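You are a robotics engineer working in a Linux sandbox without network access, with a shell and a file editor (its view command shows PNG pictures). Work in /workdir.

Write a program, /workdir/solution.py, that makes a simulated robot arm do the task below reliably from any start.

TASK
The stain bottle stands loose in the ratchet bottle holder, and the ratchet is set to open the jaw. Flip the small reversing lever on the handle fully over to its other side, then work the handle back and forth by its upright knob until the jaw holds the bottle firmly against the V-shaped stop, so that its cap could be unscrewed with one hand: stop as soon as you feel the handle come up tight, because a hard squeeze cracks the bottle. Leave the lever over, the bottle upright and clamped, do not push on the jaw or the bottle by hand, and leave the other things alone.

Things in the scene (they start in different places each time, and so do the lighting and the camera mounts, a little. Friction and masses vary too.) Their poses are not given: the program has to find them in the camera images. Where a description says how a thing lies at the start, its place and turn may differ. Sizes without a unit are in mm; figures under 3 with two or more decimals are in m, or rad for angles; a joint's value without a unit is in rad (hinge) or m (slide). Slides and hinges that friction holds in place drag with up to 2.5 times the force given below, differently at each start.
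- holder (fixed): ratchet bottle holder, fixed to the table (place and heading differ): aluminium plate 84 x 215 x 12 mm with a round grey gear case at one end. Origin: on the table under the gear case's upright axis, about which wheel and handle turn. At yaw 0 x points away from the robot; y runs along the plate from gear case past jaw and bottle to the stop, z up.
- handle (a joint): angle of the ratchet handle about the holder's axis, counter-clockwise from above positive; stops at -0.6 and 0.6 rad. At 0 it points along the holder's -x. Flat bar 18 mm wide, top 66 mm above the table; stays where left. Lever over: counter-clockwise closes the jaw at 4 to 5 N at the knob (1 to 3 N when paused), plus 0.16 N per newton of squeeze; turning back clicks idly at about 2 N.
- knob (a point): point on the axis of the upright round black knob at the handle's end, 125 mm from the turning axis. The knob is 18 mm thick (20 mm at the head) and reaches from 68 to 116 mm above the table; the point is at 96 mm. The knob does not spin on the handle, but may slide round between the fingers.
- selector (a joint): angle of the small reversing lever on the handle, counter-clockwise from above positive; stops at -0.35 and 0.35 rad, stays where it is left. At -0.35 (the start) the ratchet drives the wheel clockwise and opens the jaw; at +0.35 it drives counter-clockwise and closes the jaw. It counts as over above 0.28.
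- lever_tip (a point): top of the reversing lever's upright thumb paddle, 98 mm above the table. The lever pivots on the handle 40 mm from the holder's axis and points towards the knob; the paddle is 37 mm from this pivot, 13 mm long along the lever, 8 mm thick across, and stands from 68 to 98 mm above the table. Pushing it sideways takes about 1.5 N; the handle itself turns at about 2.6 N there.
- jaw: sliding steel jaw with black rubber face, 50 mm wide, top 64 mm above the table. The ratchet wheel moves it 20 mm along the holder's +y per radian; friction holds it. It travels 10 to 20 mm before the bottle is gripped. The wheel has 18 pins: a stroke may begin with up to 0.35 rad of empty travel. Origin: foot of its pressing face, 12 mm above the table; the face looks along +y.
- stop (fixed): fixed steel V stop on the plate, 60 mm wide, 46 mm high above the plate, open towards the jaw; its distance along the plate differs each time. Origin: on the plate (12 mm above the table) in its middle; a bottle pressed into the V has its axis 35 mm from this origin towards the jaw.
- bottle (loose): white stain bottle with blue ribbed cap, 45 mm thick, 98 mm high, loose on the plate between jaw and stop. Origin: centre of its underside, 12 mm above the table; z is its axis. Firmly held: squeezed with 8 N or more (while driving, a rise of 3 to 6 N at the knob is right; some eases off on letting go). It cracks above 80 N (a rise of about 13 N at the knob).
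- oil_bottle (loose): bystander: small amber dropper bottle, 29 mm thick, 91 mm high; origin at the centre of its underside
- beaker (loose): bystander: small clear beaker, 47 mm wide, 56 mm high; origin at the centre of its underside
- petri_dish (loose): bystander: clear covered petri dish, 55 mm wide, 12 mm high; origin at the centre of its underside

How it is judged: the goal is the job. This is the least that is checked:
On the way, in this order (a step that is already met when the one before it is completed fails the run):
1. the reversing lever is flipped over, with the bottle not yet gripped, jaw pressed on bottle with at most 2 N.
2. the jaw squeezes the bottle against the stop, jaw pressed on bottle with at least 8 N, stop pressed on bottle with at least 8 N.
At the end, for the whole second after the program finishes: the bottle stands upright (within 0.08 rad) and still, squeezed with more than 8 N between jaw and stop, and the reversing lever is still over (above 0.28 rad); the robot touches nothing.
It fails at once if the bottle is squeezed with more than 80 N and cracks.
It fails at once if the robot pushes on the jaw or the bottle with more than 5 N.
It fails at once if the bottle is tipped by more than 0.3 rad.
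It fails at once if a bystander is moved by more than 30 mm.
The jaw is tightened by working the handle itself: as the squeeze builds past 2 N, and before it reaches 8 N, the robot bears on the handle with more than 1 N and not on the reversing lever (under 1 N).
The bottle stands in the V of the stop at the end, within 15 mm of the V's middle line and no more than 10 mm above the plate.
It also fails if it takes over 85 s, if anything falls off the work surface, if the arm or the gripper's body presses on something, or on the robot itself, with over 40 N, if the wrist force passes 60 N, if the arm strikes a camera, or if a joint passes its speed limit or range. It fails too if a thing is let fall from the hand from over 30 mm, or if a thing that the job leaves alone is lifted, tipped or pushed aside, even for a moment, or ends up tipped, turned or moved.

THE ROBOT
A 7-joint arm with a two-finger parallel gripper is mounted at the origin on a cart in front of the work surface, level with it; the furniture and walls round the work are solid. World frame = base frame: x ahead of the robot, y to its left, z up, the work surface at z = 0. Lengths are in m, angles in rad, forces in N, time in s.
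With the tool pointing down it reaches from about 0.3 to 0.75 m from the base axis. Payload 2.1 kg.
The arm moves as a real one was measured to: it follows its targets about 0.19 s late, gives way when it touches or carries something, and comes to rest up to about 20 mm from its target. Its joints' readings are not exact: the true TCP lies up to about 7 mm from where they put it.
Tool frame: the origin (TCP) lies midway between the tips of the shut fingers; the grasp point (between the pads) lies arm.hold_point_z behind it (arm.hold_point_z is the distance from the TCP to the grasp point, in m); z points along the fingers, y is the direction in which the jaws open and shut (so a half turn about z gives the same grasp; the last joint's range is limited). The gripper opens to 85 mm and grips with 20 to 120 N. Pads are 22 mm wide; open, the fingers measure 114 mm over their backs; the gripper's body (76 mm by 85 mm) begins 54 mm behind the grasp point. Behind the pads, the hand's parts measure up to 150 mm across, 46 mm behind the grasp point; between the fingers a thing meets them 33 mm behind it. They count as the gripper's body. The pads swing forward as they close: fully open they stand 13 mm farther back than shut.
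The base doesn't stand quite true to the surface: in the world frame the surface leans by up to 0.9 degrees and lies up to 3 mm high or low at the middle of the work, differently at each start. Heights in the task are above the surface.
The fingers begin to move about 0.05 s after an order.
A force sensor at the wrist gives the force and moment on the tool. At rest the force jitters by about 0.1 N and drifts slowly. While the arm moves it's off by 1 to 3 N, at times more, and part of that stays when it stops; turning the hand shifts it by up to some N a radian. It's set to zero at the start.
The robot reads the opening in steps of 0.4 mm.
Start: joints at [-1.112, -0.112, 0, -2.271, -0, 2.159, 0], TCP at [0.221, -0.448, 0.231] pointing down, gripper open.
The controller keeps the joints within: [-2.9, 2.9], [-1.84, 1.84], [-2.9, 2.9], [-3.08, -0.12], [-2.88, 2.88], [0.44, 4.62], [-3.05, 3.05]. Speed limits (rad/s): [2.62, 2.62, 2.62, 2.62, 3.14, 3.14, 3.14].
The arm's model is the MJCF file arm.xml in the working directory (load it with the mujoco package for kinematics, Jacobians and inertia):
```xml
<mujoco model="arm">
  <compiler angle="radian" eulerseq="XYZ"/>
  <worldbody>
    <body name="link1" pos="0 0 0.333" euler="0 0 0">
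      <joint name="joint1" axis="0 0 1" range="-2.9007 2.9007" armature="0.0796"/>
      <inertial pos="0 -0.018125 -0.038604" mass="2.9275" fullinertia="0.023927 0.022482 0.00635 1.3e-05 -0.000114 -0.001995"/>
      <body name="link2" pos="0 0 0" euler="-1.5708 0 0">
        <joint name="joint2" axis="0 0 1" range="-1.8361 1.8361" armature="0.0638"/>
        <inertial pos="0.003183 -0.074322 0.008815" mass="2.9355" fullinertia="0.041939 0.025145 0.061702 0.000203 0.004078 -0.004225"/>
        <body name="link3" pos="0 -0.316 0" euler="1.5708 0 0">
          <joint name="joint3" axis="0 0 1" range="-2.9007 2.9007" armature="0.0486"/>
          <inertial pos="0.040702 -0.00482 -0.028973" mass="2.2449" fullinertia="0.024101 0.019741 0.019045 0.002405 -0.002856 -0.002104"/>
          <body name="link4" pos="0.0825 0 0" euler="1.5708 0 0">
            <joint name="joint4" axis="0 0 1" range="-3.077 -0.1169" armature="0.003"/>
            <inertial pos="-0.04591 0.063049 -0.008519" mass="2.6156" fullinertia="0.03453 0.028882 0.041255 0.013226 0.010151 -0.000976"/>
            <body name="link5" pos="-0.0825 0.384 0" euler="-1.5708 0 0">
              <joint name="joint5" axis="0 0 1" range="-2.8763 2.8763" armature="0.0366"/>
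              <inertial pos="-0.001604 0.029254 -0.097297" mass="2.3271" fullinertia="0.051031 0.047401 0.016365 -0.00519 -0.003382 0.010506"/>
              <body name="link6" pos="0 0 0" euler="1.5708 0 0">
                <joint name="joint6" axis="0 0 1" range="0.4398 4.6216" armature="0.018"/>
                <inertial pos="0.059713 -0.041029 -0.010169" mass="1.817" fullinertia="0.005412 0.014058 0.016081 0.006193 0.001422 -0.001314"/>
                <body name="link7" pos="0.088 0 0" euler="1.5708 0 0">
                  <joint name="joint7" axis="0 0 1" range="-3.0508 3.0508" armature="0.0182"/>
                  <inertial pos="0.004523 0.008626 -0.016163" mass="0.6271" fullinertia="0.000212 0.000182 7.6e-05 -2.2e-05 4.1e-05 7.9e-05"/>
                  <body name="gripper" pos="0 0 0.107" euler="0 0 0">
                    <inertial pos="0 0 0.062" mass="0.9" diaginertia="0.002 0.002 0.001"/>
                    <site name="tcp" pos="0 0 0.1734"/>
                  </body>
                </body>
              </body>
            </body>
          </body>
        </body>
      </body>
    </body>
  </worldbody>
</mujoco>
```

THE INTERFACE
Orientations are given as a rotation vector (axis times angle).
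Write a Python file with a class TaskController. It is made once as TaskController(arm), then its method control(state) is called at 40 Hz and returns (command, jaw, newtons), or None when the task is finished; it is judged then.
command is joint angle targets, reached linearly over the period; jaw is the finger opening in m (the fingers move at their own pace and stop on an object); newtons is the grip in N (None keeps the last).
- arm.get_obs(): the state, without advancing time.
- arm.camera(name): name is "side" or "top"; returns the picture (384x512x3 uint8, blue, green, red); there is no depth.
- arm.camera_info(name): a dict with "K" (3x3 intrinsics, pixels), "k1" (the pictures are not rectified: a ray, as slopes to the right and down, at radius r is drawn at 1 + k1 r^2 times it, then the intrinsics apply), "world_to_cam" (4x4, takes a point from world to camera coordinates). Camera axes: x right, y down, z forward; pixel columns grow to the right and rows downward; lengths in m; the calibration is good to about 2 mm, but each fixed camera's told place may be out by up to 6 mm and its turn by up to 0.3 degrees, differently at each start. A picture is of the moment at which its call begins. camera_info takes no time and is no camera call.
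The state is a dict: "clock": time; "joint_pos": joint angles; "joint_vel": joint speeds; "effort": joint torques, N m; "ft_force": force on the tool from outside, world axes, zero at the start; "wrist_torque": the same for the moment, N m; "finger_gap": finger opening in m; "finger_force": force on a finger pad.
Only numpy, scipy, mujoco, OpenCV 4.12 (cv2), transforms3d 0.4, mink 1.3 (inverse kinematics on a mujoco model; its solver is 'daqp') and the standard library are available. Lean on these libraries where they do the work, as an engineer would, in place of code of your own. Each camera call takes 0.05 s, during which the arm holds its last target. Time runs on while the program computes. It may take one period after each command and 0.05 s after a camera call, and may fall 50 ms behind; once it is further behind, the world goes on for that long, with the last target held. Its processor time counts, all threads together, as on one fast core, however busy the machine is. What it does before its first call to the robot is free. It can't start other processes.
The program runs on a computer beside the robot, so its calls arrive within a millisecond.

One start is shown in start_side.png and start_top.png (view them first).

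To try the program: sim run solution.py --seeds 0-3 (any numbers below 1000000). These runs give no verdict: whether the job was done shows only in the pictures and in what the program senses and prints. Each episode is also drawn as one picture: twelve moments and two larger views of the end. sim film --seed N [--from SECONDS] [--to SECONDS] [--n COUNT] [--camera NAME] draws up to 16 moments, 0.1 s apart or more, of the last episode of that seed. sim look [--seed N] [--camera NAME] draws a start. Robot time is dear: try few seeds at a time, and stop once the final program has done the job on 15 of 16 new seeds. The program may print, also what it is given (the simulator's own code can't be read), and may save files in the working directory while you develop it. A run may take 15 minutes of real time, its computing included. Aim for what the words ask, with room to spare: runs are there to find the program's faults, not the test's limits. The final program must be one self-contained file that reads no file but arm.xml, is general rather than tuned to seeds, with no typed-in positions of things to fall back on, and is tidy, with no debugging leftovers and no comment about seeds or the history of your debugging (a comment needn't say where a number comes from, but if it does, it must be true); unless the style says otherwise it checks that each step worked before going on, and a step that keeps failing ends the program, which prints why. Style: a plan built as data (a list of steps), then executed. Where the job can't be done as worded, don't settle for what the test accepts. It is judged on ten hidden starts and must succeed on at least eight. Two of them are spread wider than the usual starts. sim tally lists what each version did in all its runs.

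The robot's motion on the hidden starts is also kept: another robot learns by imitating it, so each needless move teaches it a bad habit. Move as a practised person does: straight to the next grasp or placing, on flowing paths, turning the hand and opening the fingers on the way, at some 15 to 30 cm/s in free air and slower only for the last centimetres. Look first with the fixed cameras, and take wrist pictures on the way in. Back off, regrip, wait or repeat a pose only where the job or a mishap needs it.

View /workdir/start_side.png

View /workdir/start_top.png

```bash
cd /workdir; ls -la; sim --help; sim run --help; sim look --help; sim film --help; nproc; python -V
```

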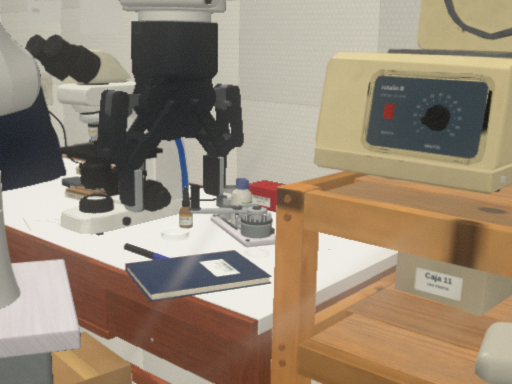

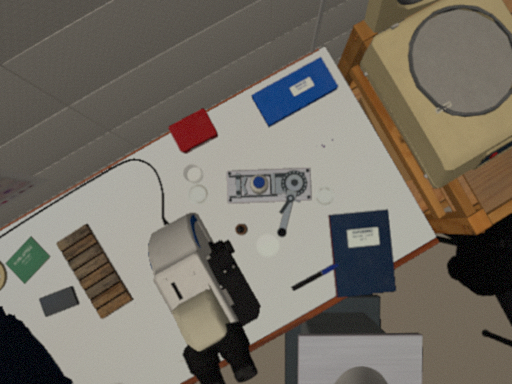

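```text
total 632
drwxr-xr-x  3 agent agent   4096 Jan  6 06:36 .
drwxr-xr-x 23 root  root    4096 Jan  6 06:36 ..
-rw-r--r--  1 agent agent   2521 Jan  1  1970 arm.xml
drwxr-xr-x  2 agent agent   4096 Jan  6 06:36 pics
-rw-r--r--  1 agent agent 295966 Jan  1  1970 start_side.png
-rw-r--r--  1 agent agent 328446 Jan  1  1970 start_top.png
usage: sim [-h] {run,look,film,tally} ...

positional arguments:
  {run,look,film,tally}

options:
  -h, --help            show this help message and exit
usage: sim run [-h] [--seeds SEEDS] [--film] program

positional arguments:
  program

options:
  -h, --help     show this help message and exit
  --seeds SEEDS
  --film
usage: sim look [-h] [--seed SEED] [--camera CAMERA]

options:
  -h, --help       show this help message and exit
  --seed SEED
  --camera CAMERA
usage: sim film [-h] [--seed SEED] [--from START] [--to STOP] [--n N]
                [--camera CAMERA]

options:
  -h, --help       show this help message and exit
  --seed SEED
  --from START
  --to STOP
  --n N
  --camera CAMERA
4
Python 3.13.15
```

```bash
cd /workdir; mkdir -p dev; cat > dev/probe.py <<'E'
import numpy as np, cv2, pickle, os, glob
class TaskController:
    def __init__(s, arm):
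        s.arm=arm
    def control(s, st):
        a=s.arm
        d={n:(a.camera(n),a.camera_info(n)) for n in('top','side')}
        d['st']=st; d['hp']=a.hold_point_z
        n=len(glob.glob('/workdir/dev/p*.pkl'))
        pickle.dump(d,open(f'/workdir/dev/p{n}.pkl','wb'))
        print(n,d['top'][1],d['side'][1],st,a.hold_point_z,[x for x in dir(a) if x[0]!='_'])
        return None
E
sim run dev/probe.py --seeds 0-1; sim look --seed 2; ls pics dev
```

```text
seed 0: ran (1.4 s)
  peaks (forces smoothed over 0.04 s; joint_speed as a share of its limit): {'wrist_N': 0.05, 'joint_speed': 0.0}
  printed:
    0 {'K': array([[556.39660718,   0.        , 271.35777557],
           [  0.        , 556.39660718, 183.18110668],
           [  0.        ,   0.        ,   1.        ]]), 'k1': -0.14079870804406291, 'world_to_cam': array([[ 0.00267561, -0.9999743 , -0.00665176,  0.2331909 ],
           [-0.99663277, -0.00212143, -0.08196721,  0.53540901],
           [ 0.08195099,  0.00684867, -0.99661283,  1.35778525],
           [ 0.        ,  0.        ,  0.        ,  1.        ]])} {'K': array([[636.33206482,   0.        , 249.37116432],
           [  0.        , 636.33206482, 196.66791295],
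           [  0.        ,   0.        ,   1.        ]]), 'k1': -0.09890900060910983, 'world_to_cam': array([[ 0.93472808, -0.35439617, -0.02620635, -0.40410604],
           [-0.09526654, -0.17885544, -0.97925228,  0.17461322],
           [ 0.34235611,  0.91783119, -0.2009433 ,  0.96375872],
           [ 0.        ,  0.        ,  0.        ,  1.        ]])} {'clock': 0.0, 'joint_pos': array([-1.11202594e+00, -1.05903147e-01,  4.96962250e-05, -2.27094356e+00,
           -2.68233240e-07,  2.15921332e+00,  4.89491799e-05]), 'joint_vel': array([-0.00176158, -0.0006757 , -0.00126609, -0.00036836,  0.00075861,
            0.00229172,  0.00096709]), 'effort': array([-9.51797005e-02, -2.75120605e+01, -1.98289863e-01,  2.34429963e+01,
            6.64033826e-01,  2.55653239e+00,  1.51204399e-02]), 'ft_force': array([0., 0., 0.]), 'wrist_torque': array([-0.00263777, -0.00170621, -0.00396763]), 'finger_force': 0.0, 'finger_gap': 0.085352} 0.0187 ['Unreachable', 'camera', 'camera_info', 'get_obs', 'hold_point_z']
seed 1: ran (1.4 s)
  peaks (forces smoothed over 0.04 s; joint_speed as a share of its limit): {'wrist_N': 0.05, 'joint_speed': 0.0}
  printed:
    1 {'K': array([[556.39660718,   0.        , 271.35777557],
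           [  0.        , 556.39660718, 183.18110668],
           [  0.        ,   0.        ,   1.        ]]), 'k1': -0.14079870804406291, 'world_to_cam': array([[-0.01921343, -0.99979397,  0.00654663,  0.22641266],
           [-0.99879106,  0.01889702, -0.04537976,  0.49677028],
           [ 0.0452467 , -0.00741062, -0.99894836,  1.37269174],
           [ 0.        ,  0.        ,  0.        ,  1.        ]])} {'K': array([[636.33206482,   0.        , 249.37116432],
           [  0.        , 636.33206482, 196.66791295],
           [  0.        ,   0.        ,   1.        ]]), 'k1': -0.09890900060910983, 'world_to_cam': array([[ 0.93867612, -0.34408864, -0.02213921, -0.41279901],
           [-0.1049161 , -0.22386765, -0.96895608,  0.16658913],
           [ 0.32845052,  0.9118587 , -0.24623965,  0.96889674],
           [ 0.        ,  0.        ,  0.        ,  1.        ]])} {'clock': 0.0, 'joint_pos': array([-1.11199305e+00, -1.05881723e-01,  5.91530090e-06, -2.27097707e+00,
            8.61647321e-06,  2.15929675e+00, -1.32063464e-05]), 'joint_vel': array([-0.00148891, -0.00036628,  0.00205542,  0.00089312,  0.00112789,
            0.00138149,  0.00189826]), 'effort': array([ 3.09496992e-01, -2.75777910e+01,  2.46014250e-01,  2.34226062e+01,
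            6.72622760e-01,  2.55180640e+00,  1.48146216e-02]), 'ft_force': array([0., 0., 0.]), 'wrist_torque': array([ 0.00391529, -0.00895801,  0.00265032]), 'finger_force': 0.0, 'finger_gap': 0.085352} 0.0187 ['Unreachable', 'camera', 'camera_info', 'get_obs', 'hold_point_z']
2 run
picture: /workdir/pics/look_1.png
dev:
p0.pkl
p1.pkl
probe.py

pics:
look_1.png
```

View /workdir/pics/look_1.png

```bash
cd /workdir; sim run dev/probe.py --seeds 2-11 | grep seed; ls pics; python -c "
import pickle,cv2,numpy as np
for c in ('top','side'):
  im=[pickle.load(open(f'dev/p{i}.pkl','rb'))[c][0] for i in range(12)]
  cv2.imwrite(f'dev/all_{c}.png',np.vstack([np.hstack(im[i*4:i*4+4]) for i in range(3)]))
"; sim tally
```

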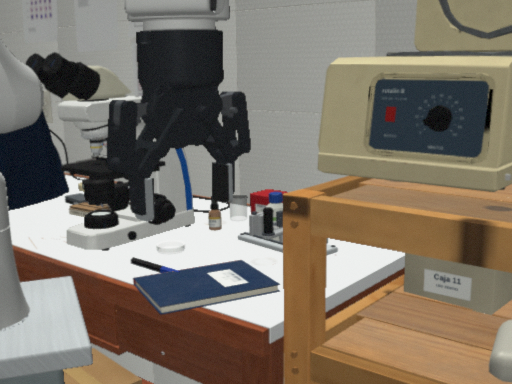

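```text
seed 2: ran (1.4 s)
seed 3: ran (1.4 s)
seed 4: ran (1.4 s)
seed 5: ran (1.4 s)
seed 6: ran (1.4 s)
seed 7: ran (1.4 s)
seed 8: ran (1.4 s)
seed 9: ran (1.4 s)
seed 10: ran (1.4 s)
seed 11: ran (1.4 s)
look_1.png
version 1, dev/probe.py: 12 runs, on seeds 0-11; peak wrist force 0 N, highest fall 0 mm, largest shift of a thing to be left alone 0 mm
The program as it stands hasn't run.
```

View /workdir/dev/all_top.png

View /workdir/dev/all_side.png

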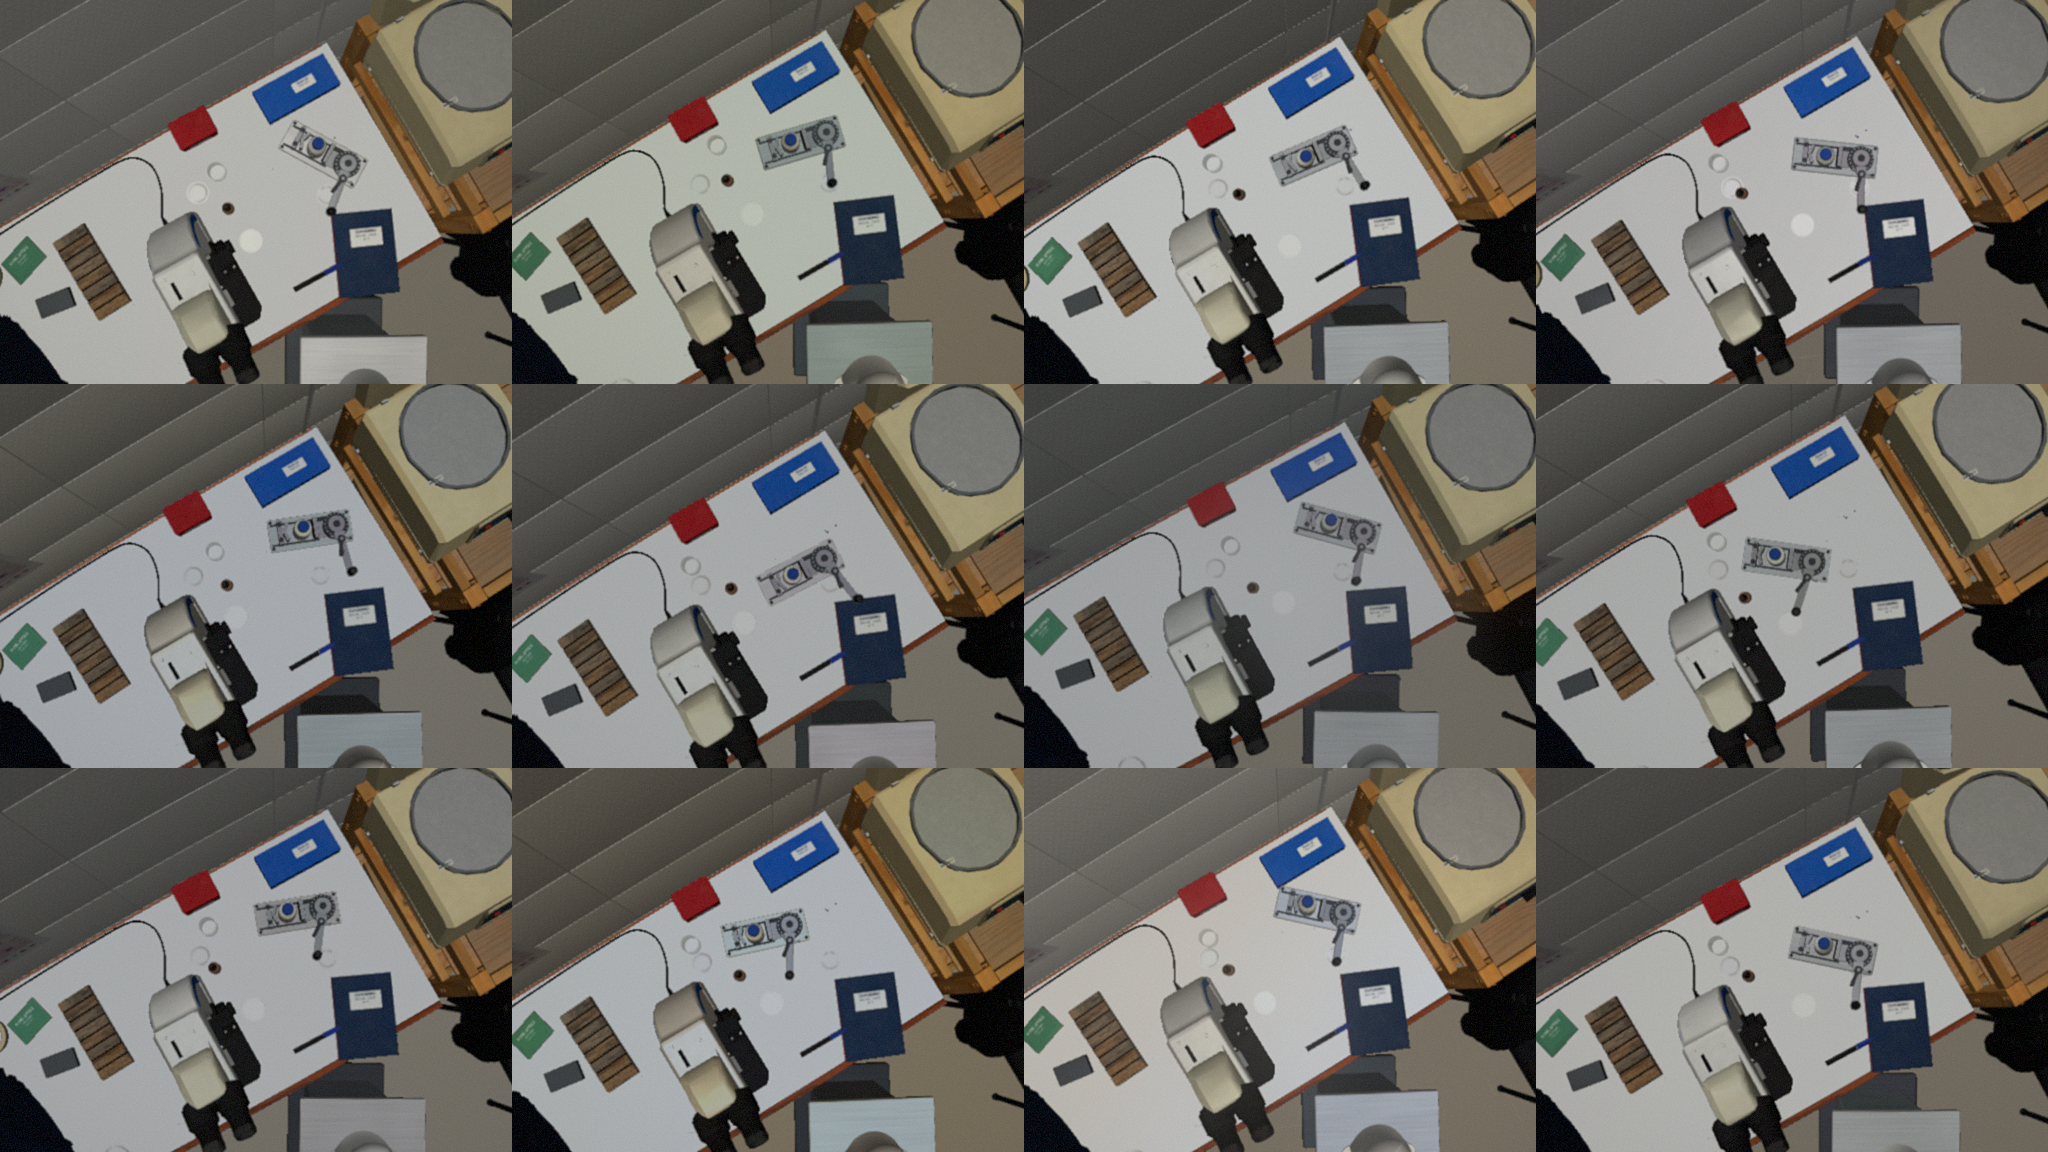

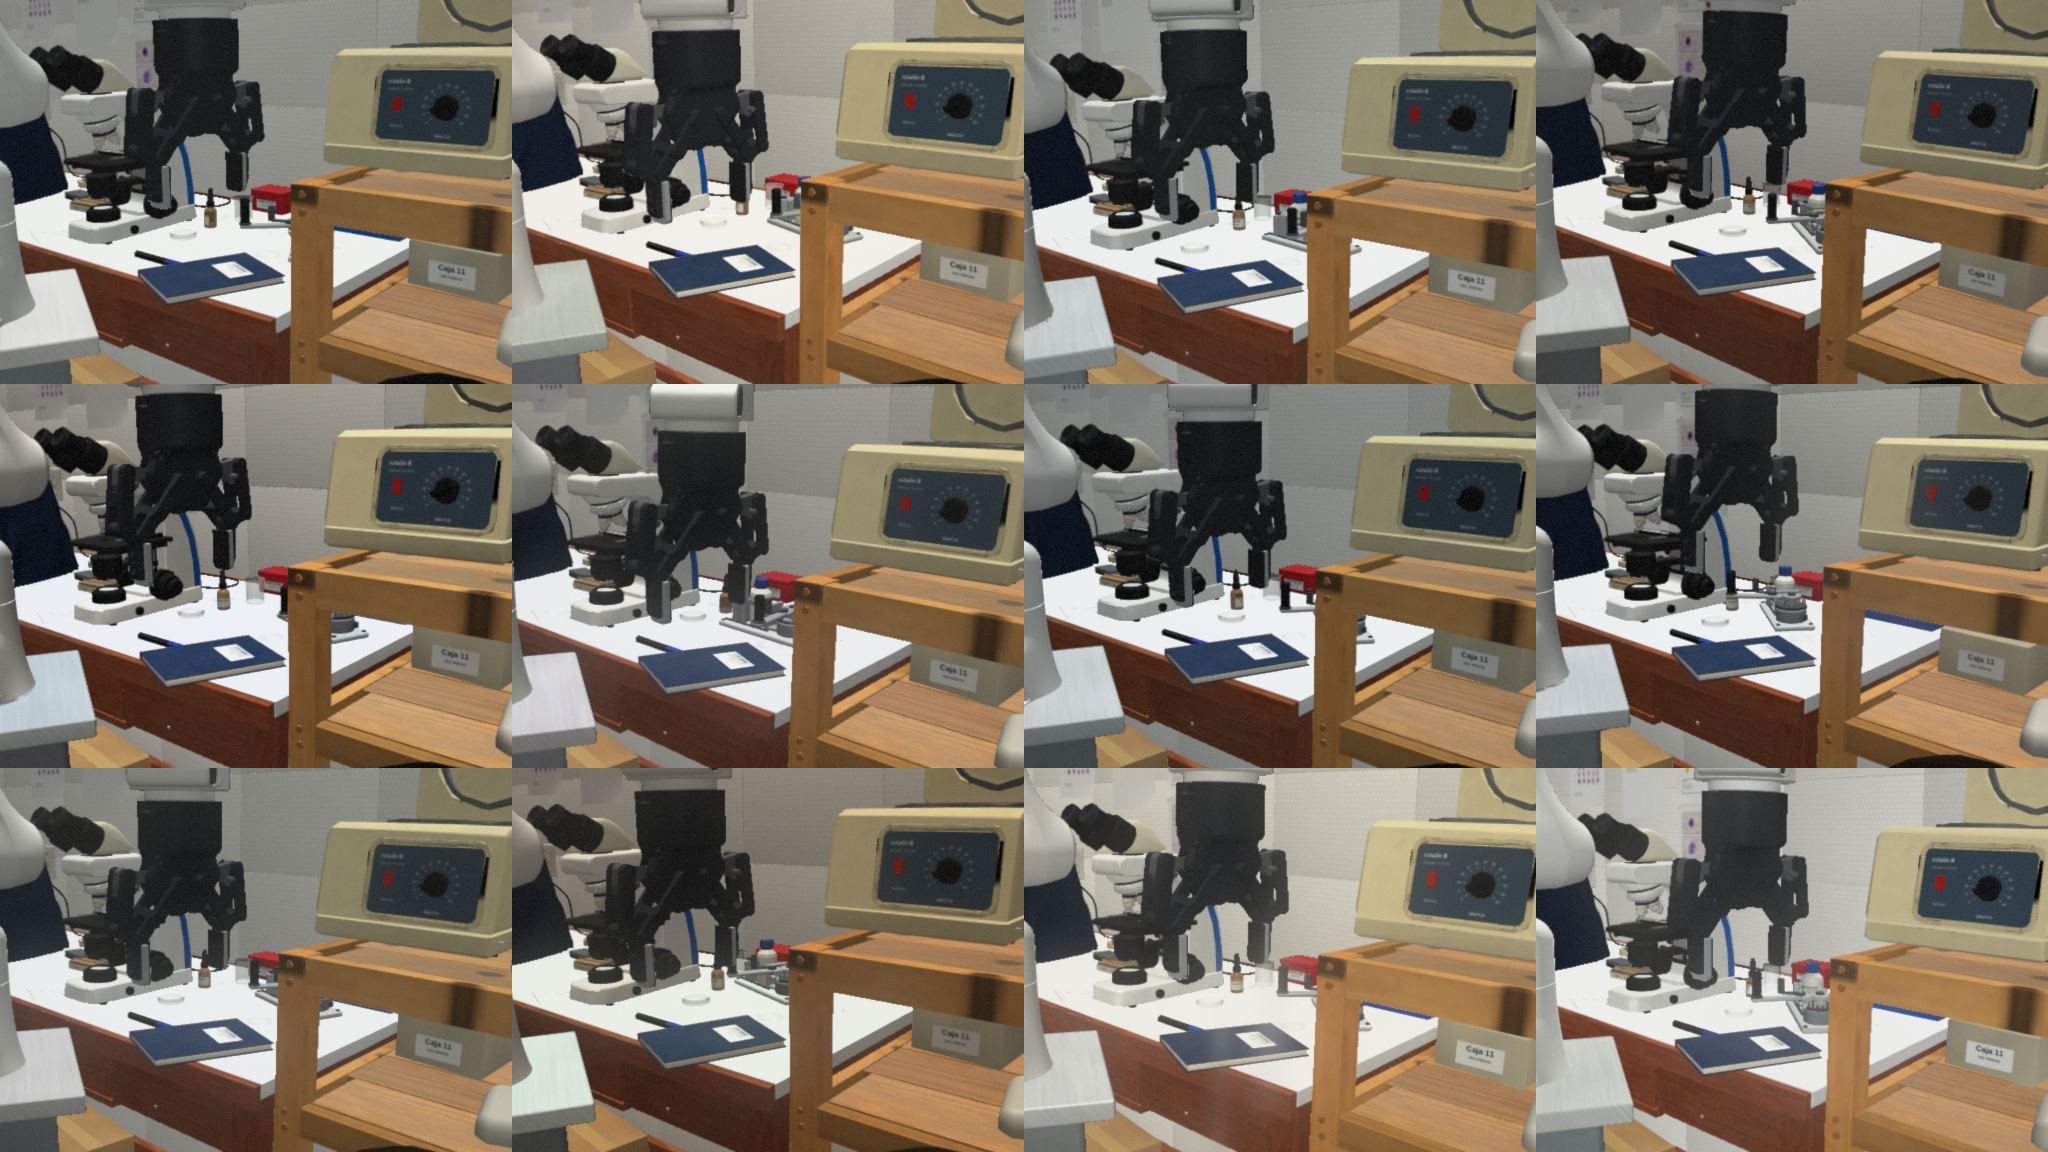

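```bash
cd /workdir; cat > dev/u.py <<'E'
import pickle,cv2,numpy as np
def load(i): return pickle.load(open(f'/workdir/dev/p{i}.pkl','rb'))
def proj(info,P):
    P=np.asarray(P,float);T=info['world_to_cam'];c=P@T[:3,:3].T+T[:3,3]
    s=c[...,:2]/c[...,2:];s=s*(1+info['k1']*(s**2).sum(-1,keepdims=True))
    return s*info['K'][0,0]+info['K'][:2,2]
def plan(img,info,z,cx,cy,half,res):
    n=int(2*half/res);g=(np.arange(n)-n/2)*res
    X=cx-g[:,None]+0*g[None];Y=cy-g[None]+0*g[:,None]
    uv=proj(info,np.stack([X,Y,0*X+z],-1)).astype(np.float32)
    return cv2.remap(img,uv[...,0],uv[...,1],cv2.INTER_CUBIC)
E
cd dev; python -c "
from u import *
o=[]
for i in range(6):
  d=load(i);im,inf=d['top']
  print(np.linalg.inv(inf['world_to_cam'])[:3,3],np.linalg.inv(d['side'][1]['world_to_cam'])[:3,3])
  o.append(plan(im,inf,0.066,0.5,0.07,0.2,0.0006))
cv2.imwrite('z.png',np.vstack([np.hstack(o[:3]),np.hstack(o[3:])]))
o=[cv2.resize(load(i)['side'][0][160:260,170:300],None,fx=7,fy=7,interpolation=cv2.INTER_CUBIC) for i in (7,9)]
o.append(cv2.resize(cv2.imread('../start_side.png')[160:260,170:300],None,fx=7,fy=7,interpolation=cv2.INTER_CUBIC))
o.append(cv2.resize(cv2.imread('../start_top.png')[150:250,205:335],None,fx=7,fy=7,interpolation=cv2.INTER_CUBIC))
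cv2.imwrite('z2.png',np.vstack([np.hstack(o[:2]),np.hstack(o[2:])]))
"
```

View /workdir/dev/z.png

View /workdir/dev/z2.png

```text
[0.42171038 0.22502171 1.39862331] [ 0.06441537 -0.99655091  0.3540611 ]
[0.43841011 0.22715104 1.39230924] [ 0.08672781 -0.98824246  0.39085931]
[0.40364817 0.20370747 1.41923438] [ 0.08600358 -0.99748798  0.36530151]
[0.40160253 0.21195417 1.41115101] [ 0.05845494 -0.99766151  0.36194536]
[0.39679346 0.20648338 1.41839626] [ 0.09396523 -1.00257952  0.35300077]
[0.43524978 0.22888238 1.39161799] [ 0.07533152 -0.98624281  0.39581431]
```

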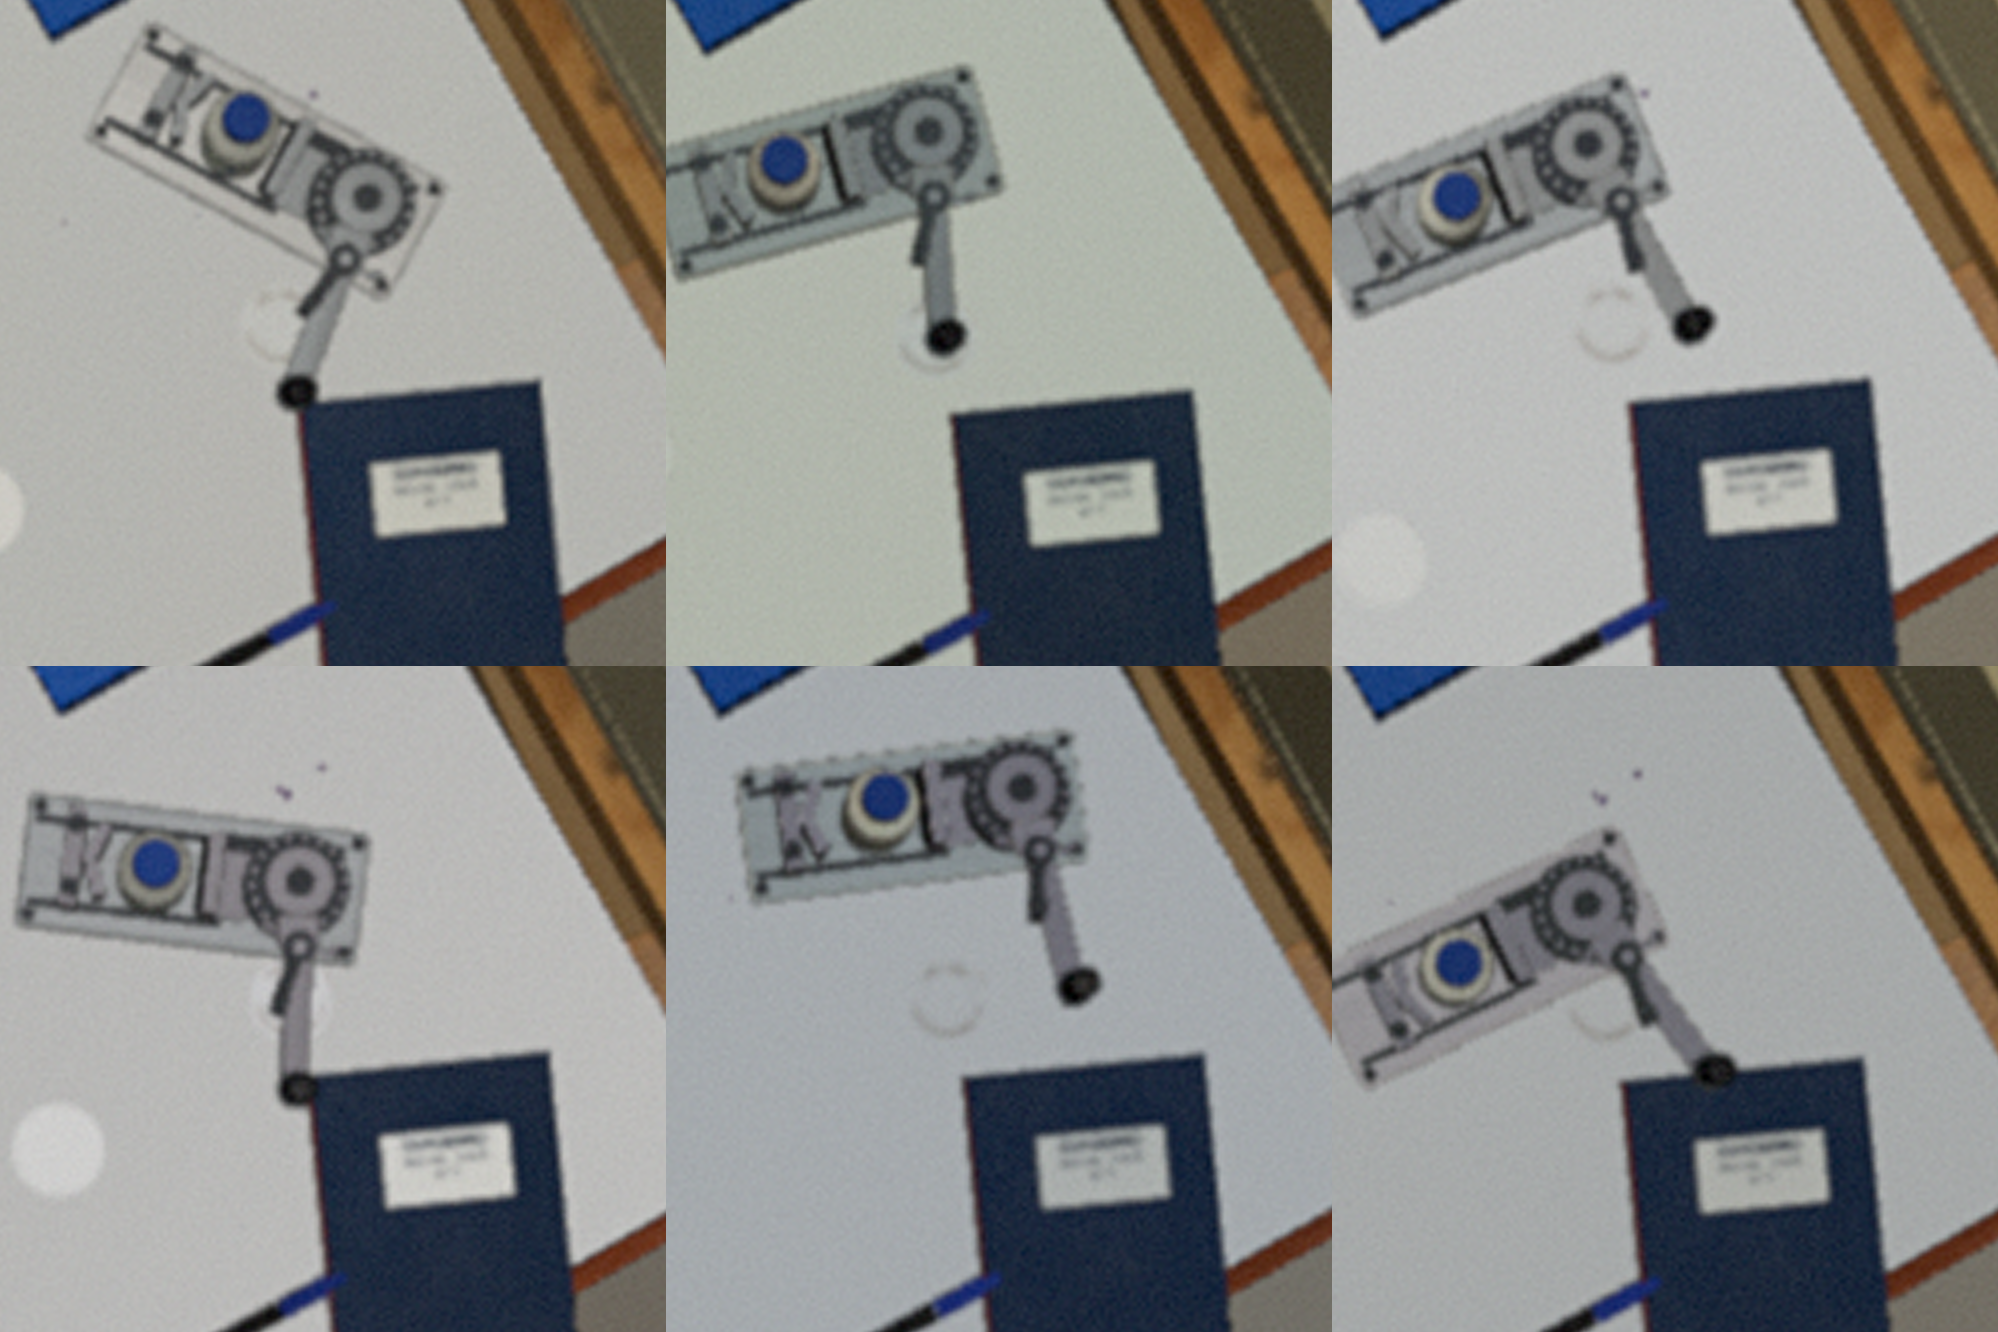

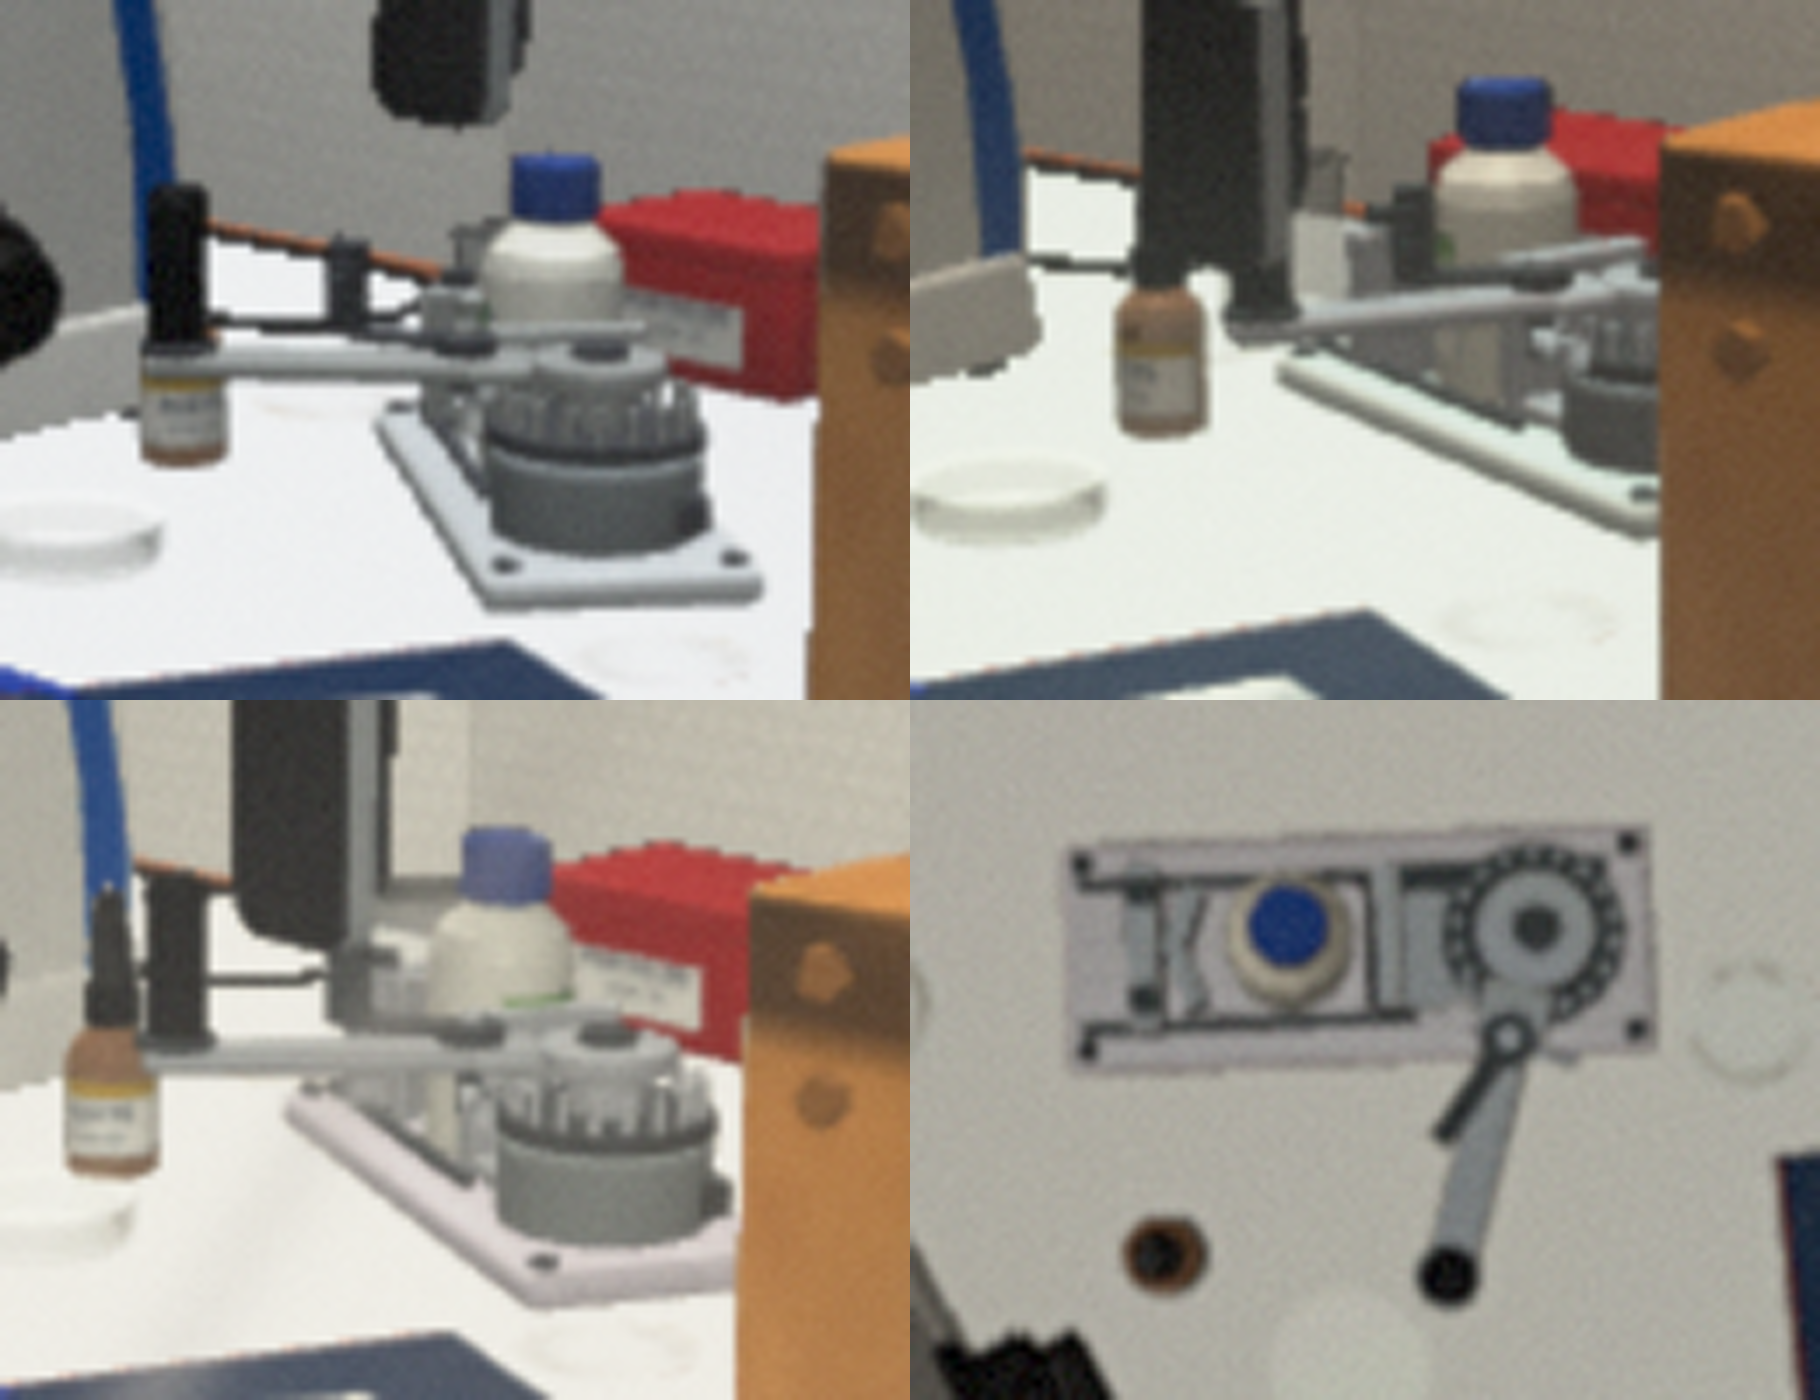

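```bash
cd /workdir/dev; cat > per0.py <<'E'
from u import *
from scipy.ndimage import map_coordinates
from scipy.optimize import minimize
def back(info,uv,z):
    s=cv2.undistortPoints(np.array([[uv]],float),info['K'],np.array([info['k1'],0,0,0]))[0,0]
    T=np.linalg.inv(info['world_to_cam']);d=T[:3,:3]@[*s,1]
    return T[:3,3]+d*(z-T[2,3])/d[2]
def samp(g,info,P):
    uv=proj(info,P);return map_coordinates(g,[uv[...,1],uv[...,0]],order=1,mode='nearest')
R=[];outs={0.012:[],0.058:[],0.066:[]};H=[]
for i in range(12):
    im,inf=load(i)['top'];f=im.astype(np.float32);g=cv2.GaussianBlur(f.mean(2),(0,0),.5)
    m=((f[...,0]>1.6*f[...,2]+10)&(f[...,0]>1.4*f[...,1])).astype(np.uint8)
    n,l,st,c=cv2.connectedComponentsWithStats(m)
    k=[j for j in range(1,n) if 50<st[j,4]<160 and max(st[j,2:4])<16]
    cap=back(inf,c[k[0]],.11)
    a=np.linspace(0,2*np.pi,16,endpoint=False)
    rs=np.array([0.002,.005,.012,.016,.02,.027,.032]);w=np.array([-1,-1,1.33,1.33,1.33,-1,-1])
    ring=np.stack([np.outer(rs,np.cos(a)),np.outer(rs,np.sin(a)),np.zeros((7,16))],-1)
    X,Y=np.meshgrid(np.arange(-.12,.12,.002),np.arange(-.12,.12,.002));C=np.stack([X+cap[0],Y+cap[1],0*X+.066],-1).reshape(-1,3)
    C=C[np.linalg.norm(C[:,:2]-cap[:2],axis=1)>.05]
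    sc=samp(g,inf,C[:,None,None]+ring).mean(-1)@w
    hub=C[sc.argmax()]
    r=minimize(lambda p:-(samp(g,inf,np.r_[p/1e3,.066]+ring).mean(-1)@w),hub[:2]*1e3,method='Nelder-Mead',options=dict(initial_simplex=hub[:2]*1e3+np.array([[0,0],[1,0],[0,1]])))
    hub=r.x/1e3;d=cap[:2]-hub;yaw=np.arctan2(-d[0],d[1])
    th=np.arange(-1.3,1.3,.004);K=np.stack([hub[0]-.125*np.cos(th),hub[1]-.125*np.sin(th),0*th+.11],-1)
    v=samp(cv2.GaussianBlur(f.max(2),(0,0),2),inf,K);t=th[v.argmin()]
    print(i,len(k),st[k[0]],hub.round(3),np.hypot(*d).round(4),'yaw',yaw.round(3),'h',(t-yaw).round(3))
    def view(ang,z):
        gx,gy=np.meshgrid(np.arange(.2,-.1,-.0004),np.arange(.07,-.15,-.0004))
        c_,s_=np.cos(ang),np.sin(ang)
        uv=proj(inf,np.stack([hub[0]+c_*gy-s_*gx,hub[1]+s_*gy+c_*gx,0*gx+z],-1)).astype(np.float32)
        return cv2.remap(f,uv[...,0],uv[...,1],cv2.INTER_CUBIC)
    outs[0.012].append(view(yaw,.012));outs[0.058].append(view(yaw,.06));outs[0.066].append(view(t,.072))
o=[np.clip(np.mean(v,0)*1.4,0,255).astype(np.uint8) for v in outs.values()]
o.append(np.clip(outs[0.058][3]*1.4,0,255).astype(np.uint8))
for x in o:
    for k in range(0,750,50): cv2.line(x,(k,0),(k,8),(0,0,255)); cv2.putText(x,str(int(200-k*.4)),(k,20),0,.35,(0,0,255))
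    for k in range(25,550,50): cv2.line(x,(0,k),(8,k),(0,0,255)); cv2.putText(x,str(int(70-k*.4)),(10,k),0,.35,(0,0,255))
cv2.imwrite('z.png',np.vstack([np.hstack(o[:2]),np.hstack(o[2:])]))
d=load(0)
cv2.imwrite('z2.png',np.hstack([cv2.resize(d[c][0],None,fx=2,fy=2,interpolation=cv2.INTER_CUBIC) for c in('top','side')]))
E
python per0.py
```

View /workdir/dev/z.png

View /workdir/dev/z2.png

```text
0 1 [313 138  11  11  97] [0.58  0.051] 0.0853 yaw -0.509 h 0.145
1 1 [273 134  11  11  95] [0.496 0.103] 0.1412 yaw -0.809 h 0.989
2 1 [277 151  10  10  88] [0.612 0.117] 0.086 yaw 0.428 h 0.052
3 1 [284 149  11  11  94] [0.57  0.091] 0.087 yaw -0.065 h 0.041
4 1 [298 137  11  11  91] [0.505 0.027] 0.1578 yaw -0.763 h 1.303
5 1 [276 184  10  11  90] [0.556 0.117] 0.0862 yaw 0.443 h 0.157
6 1 [302 130  10  11  84] [0.601 0.049] 0.0855 yaw -0.248 h 0.068
7 1 [234 165  10  11  89] [0.517 0.187] 0.0869 yaw -0.19 h -0.134
8 1 [283 136  10  11  88] [0.51  0.129] 0.1308 yaw -0.994 h 2.078
9 1 [236 157  11  11  93] [0.465 0.199] 0.1354 yaw -0.918 h 2.214
10 1 [278 128  11  11  93] [0.559 0.06 ] 0.1309 yaw -0.578 h 1.07
11 1 [283 170  10  11  91] [0.527 0.101] 0.0887 yaw -0.217 h 0.109
```

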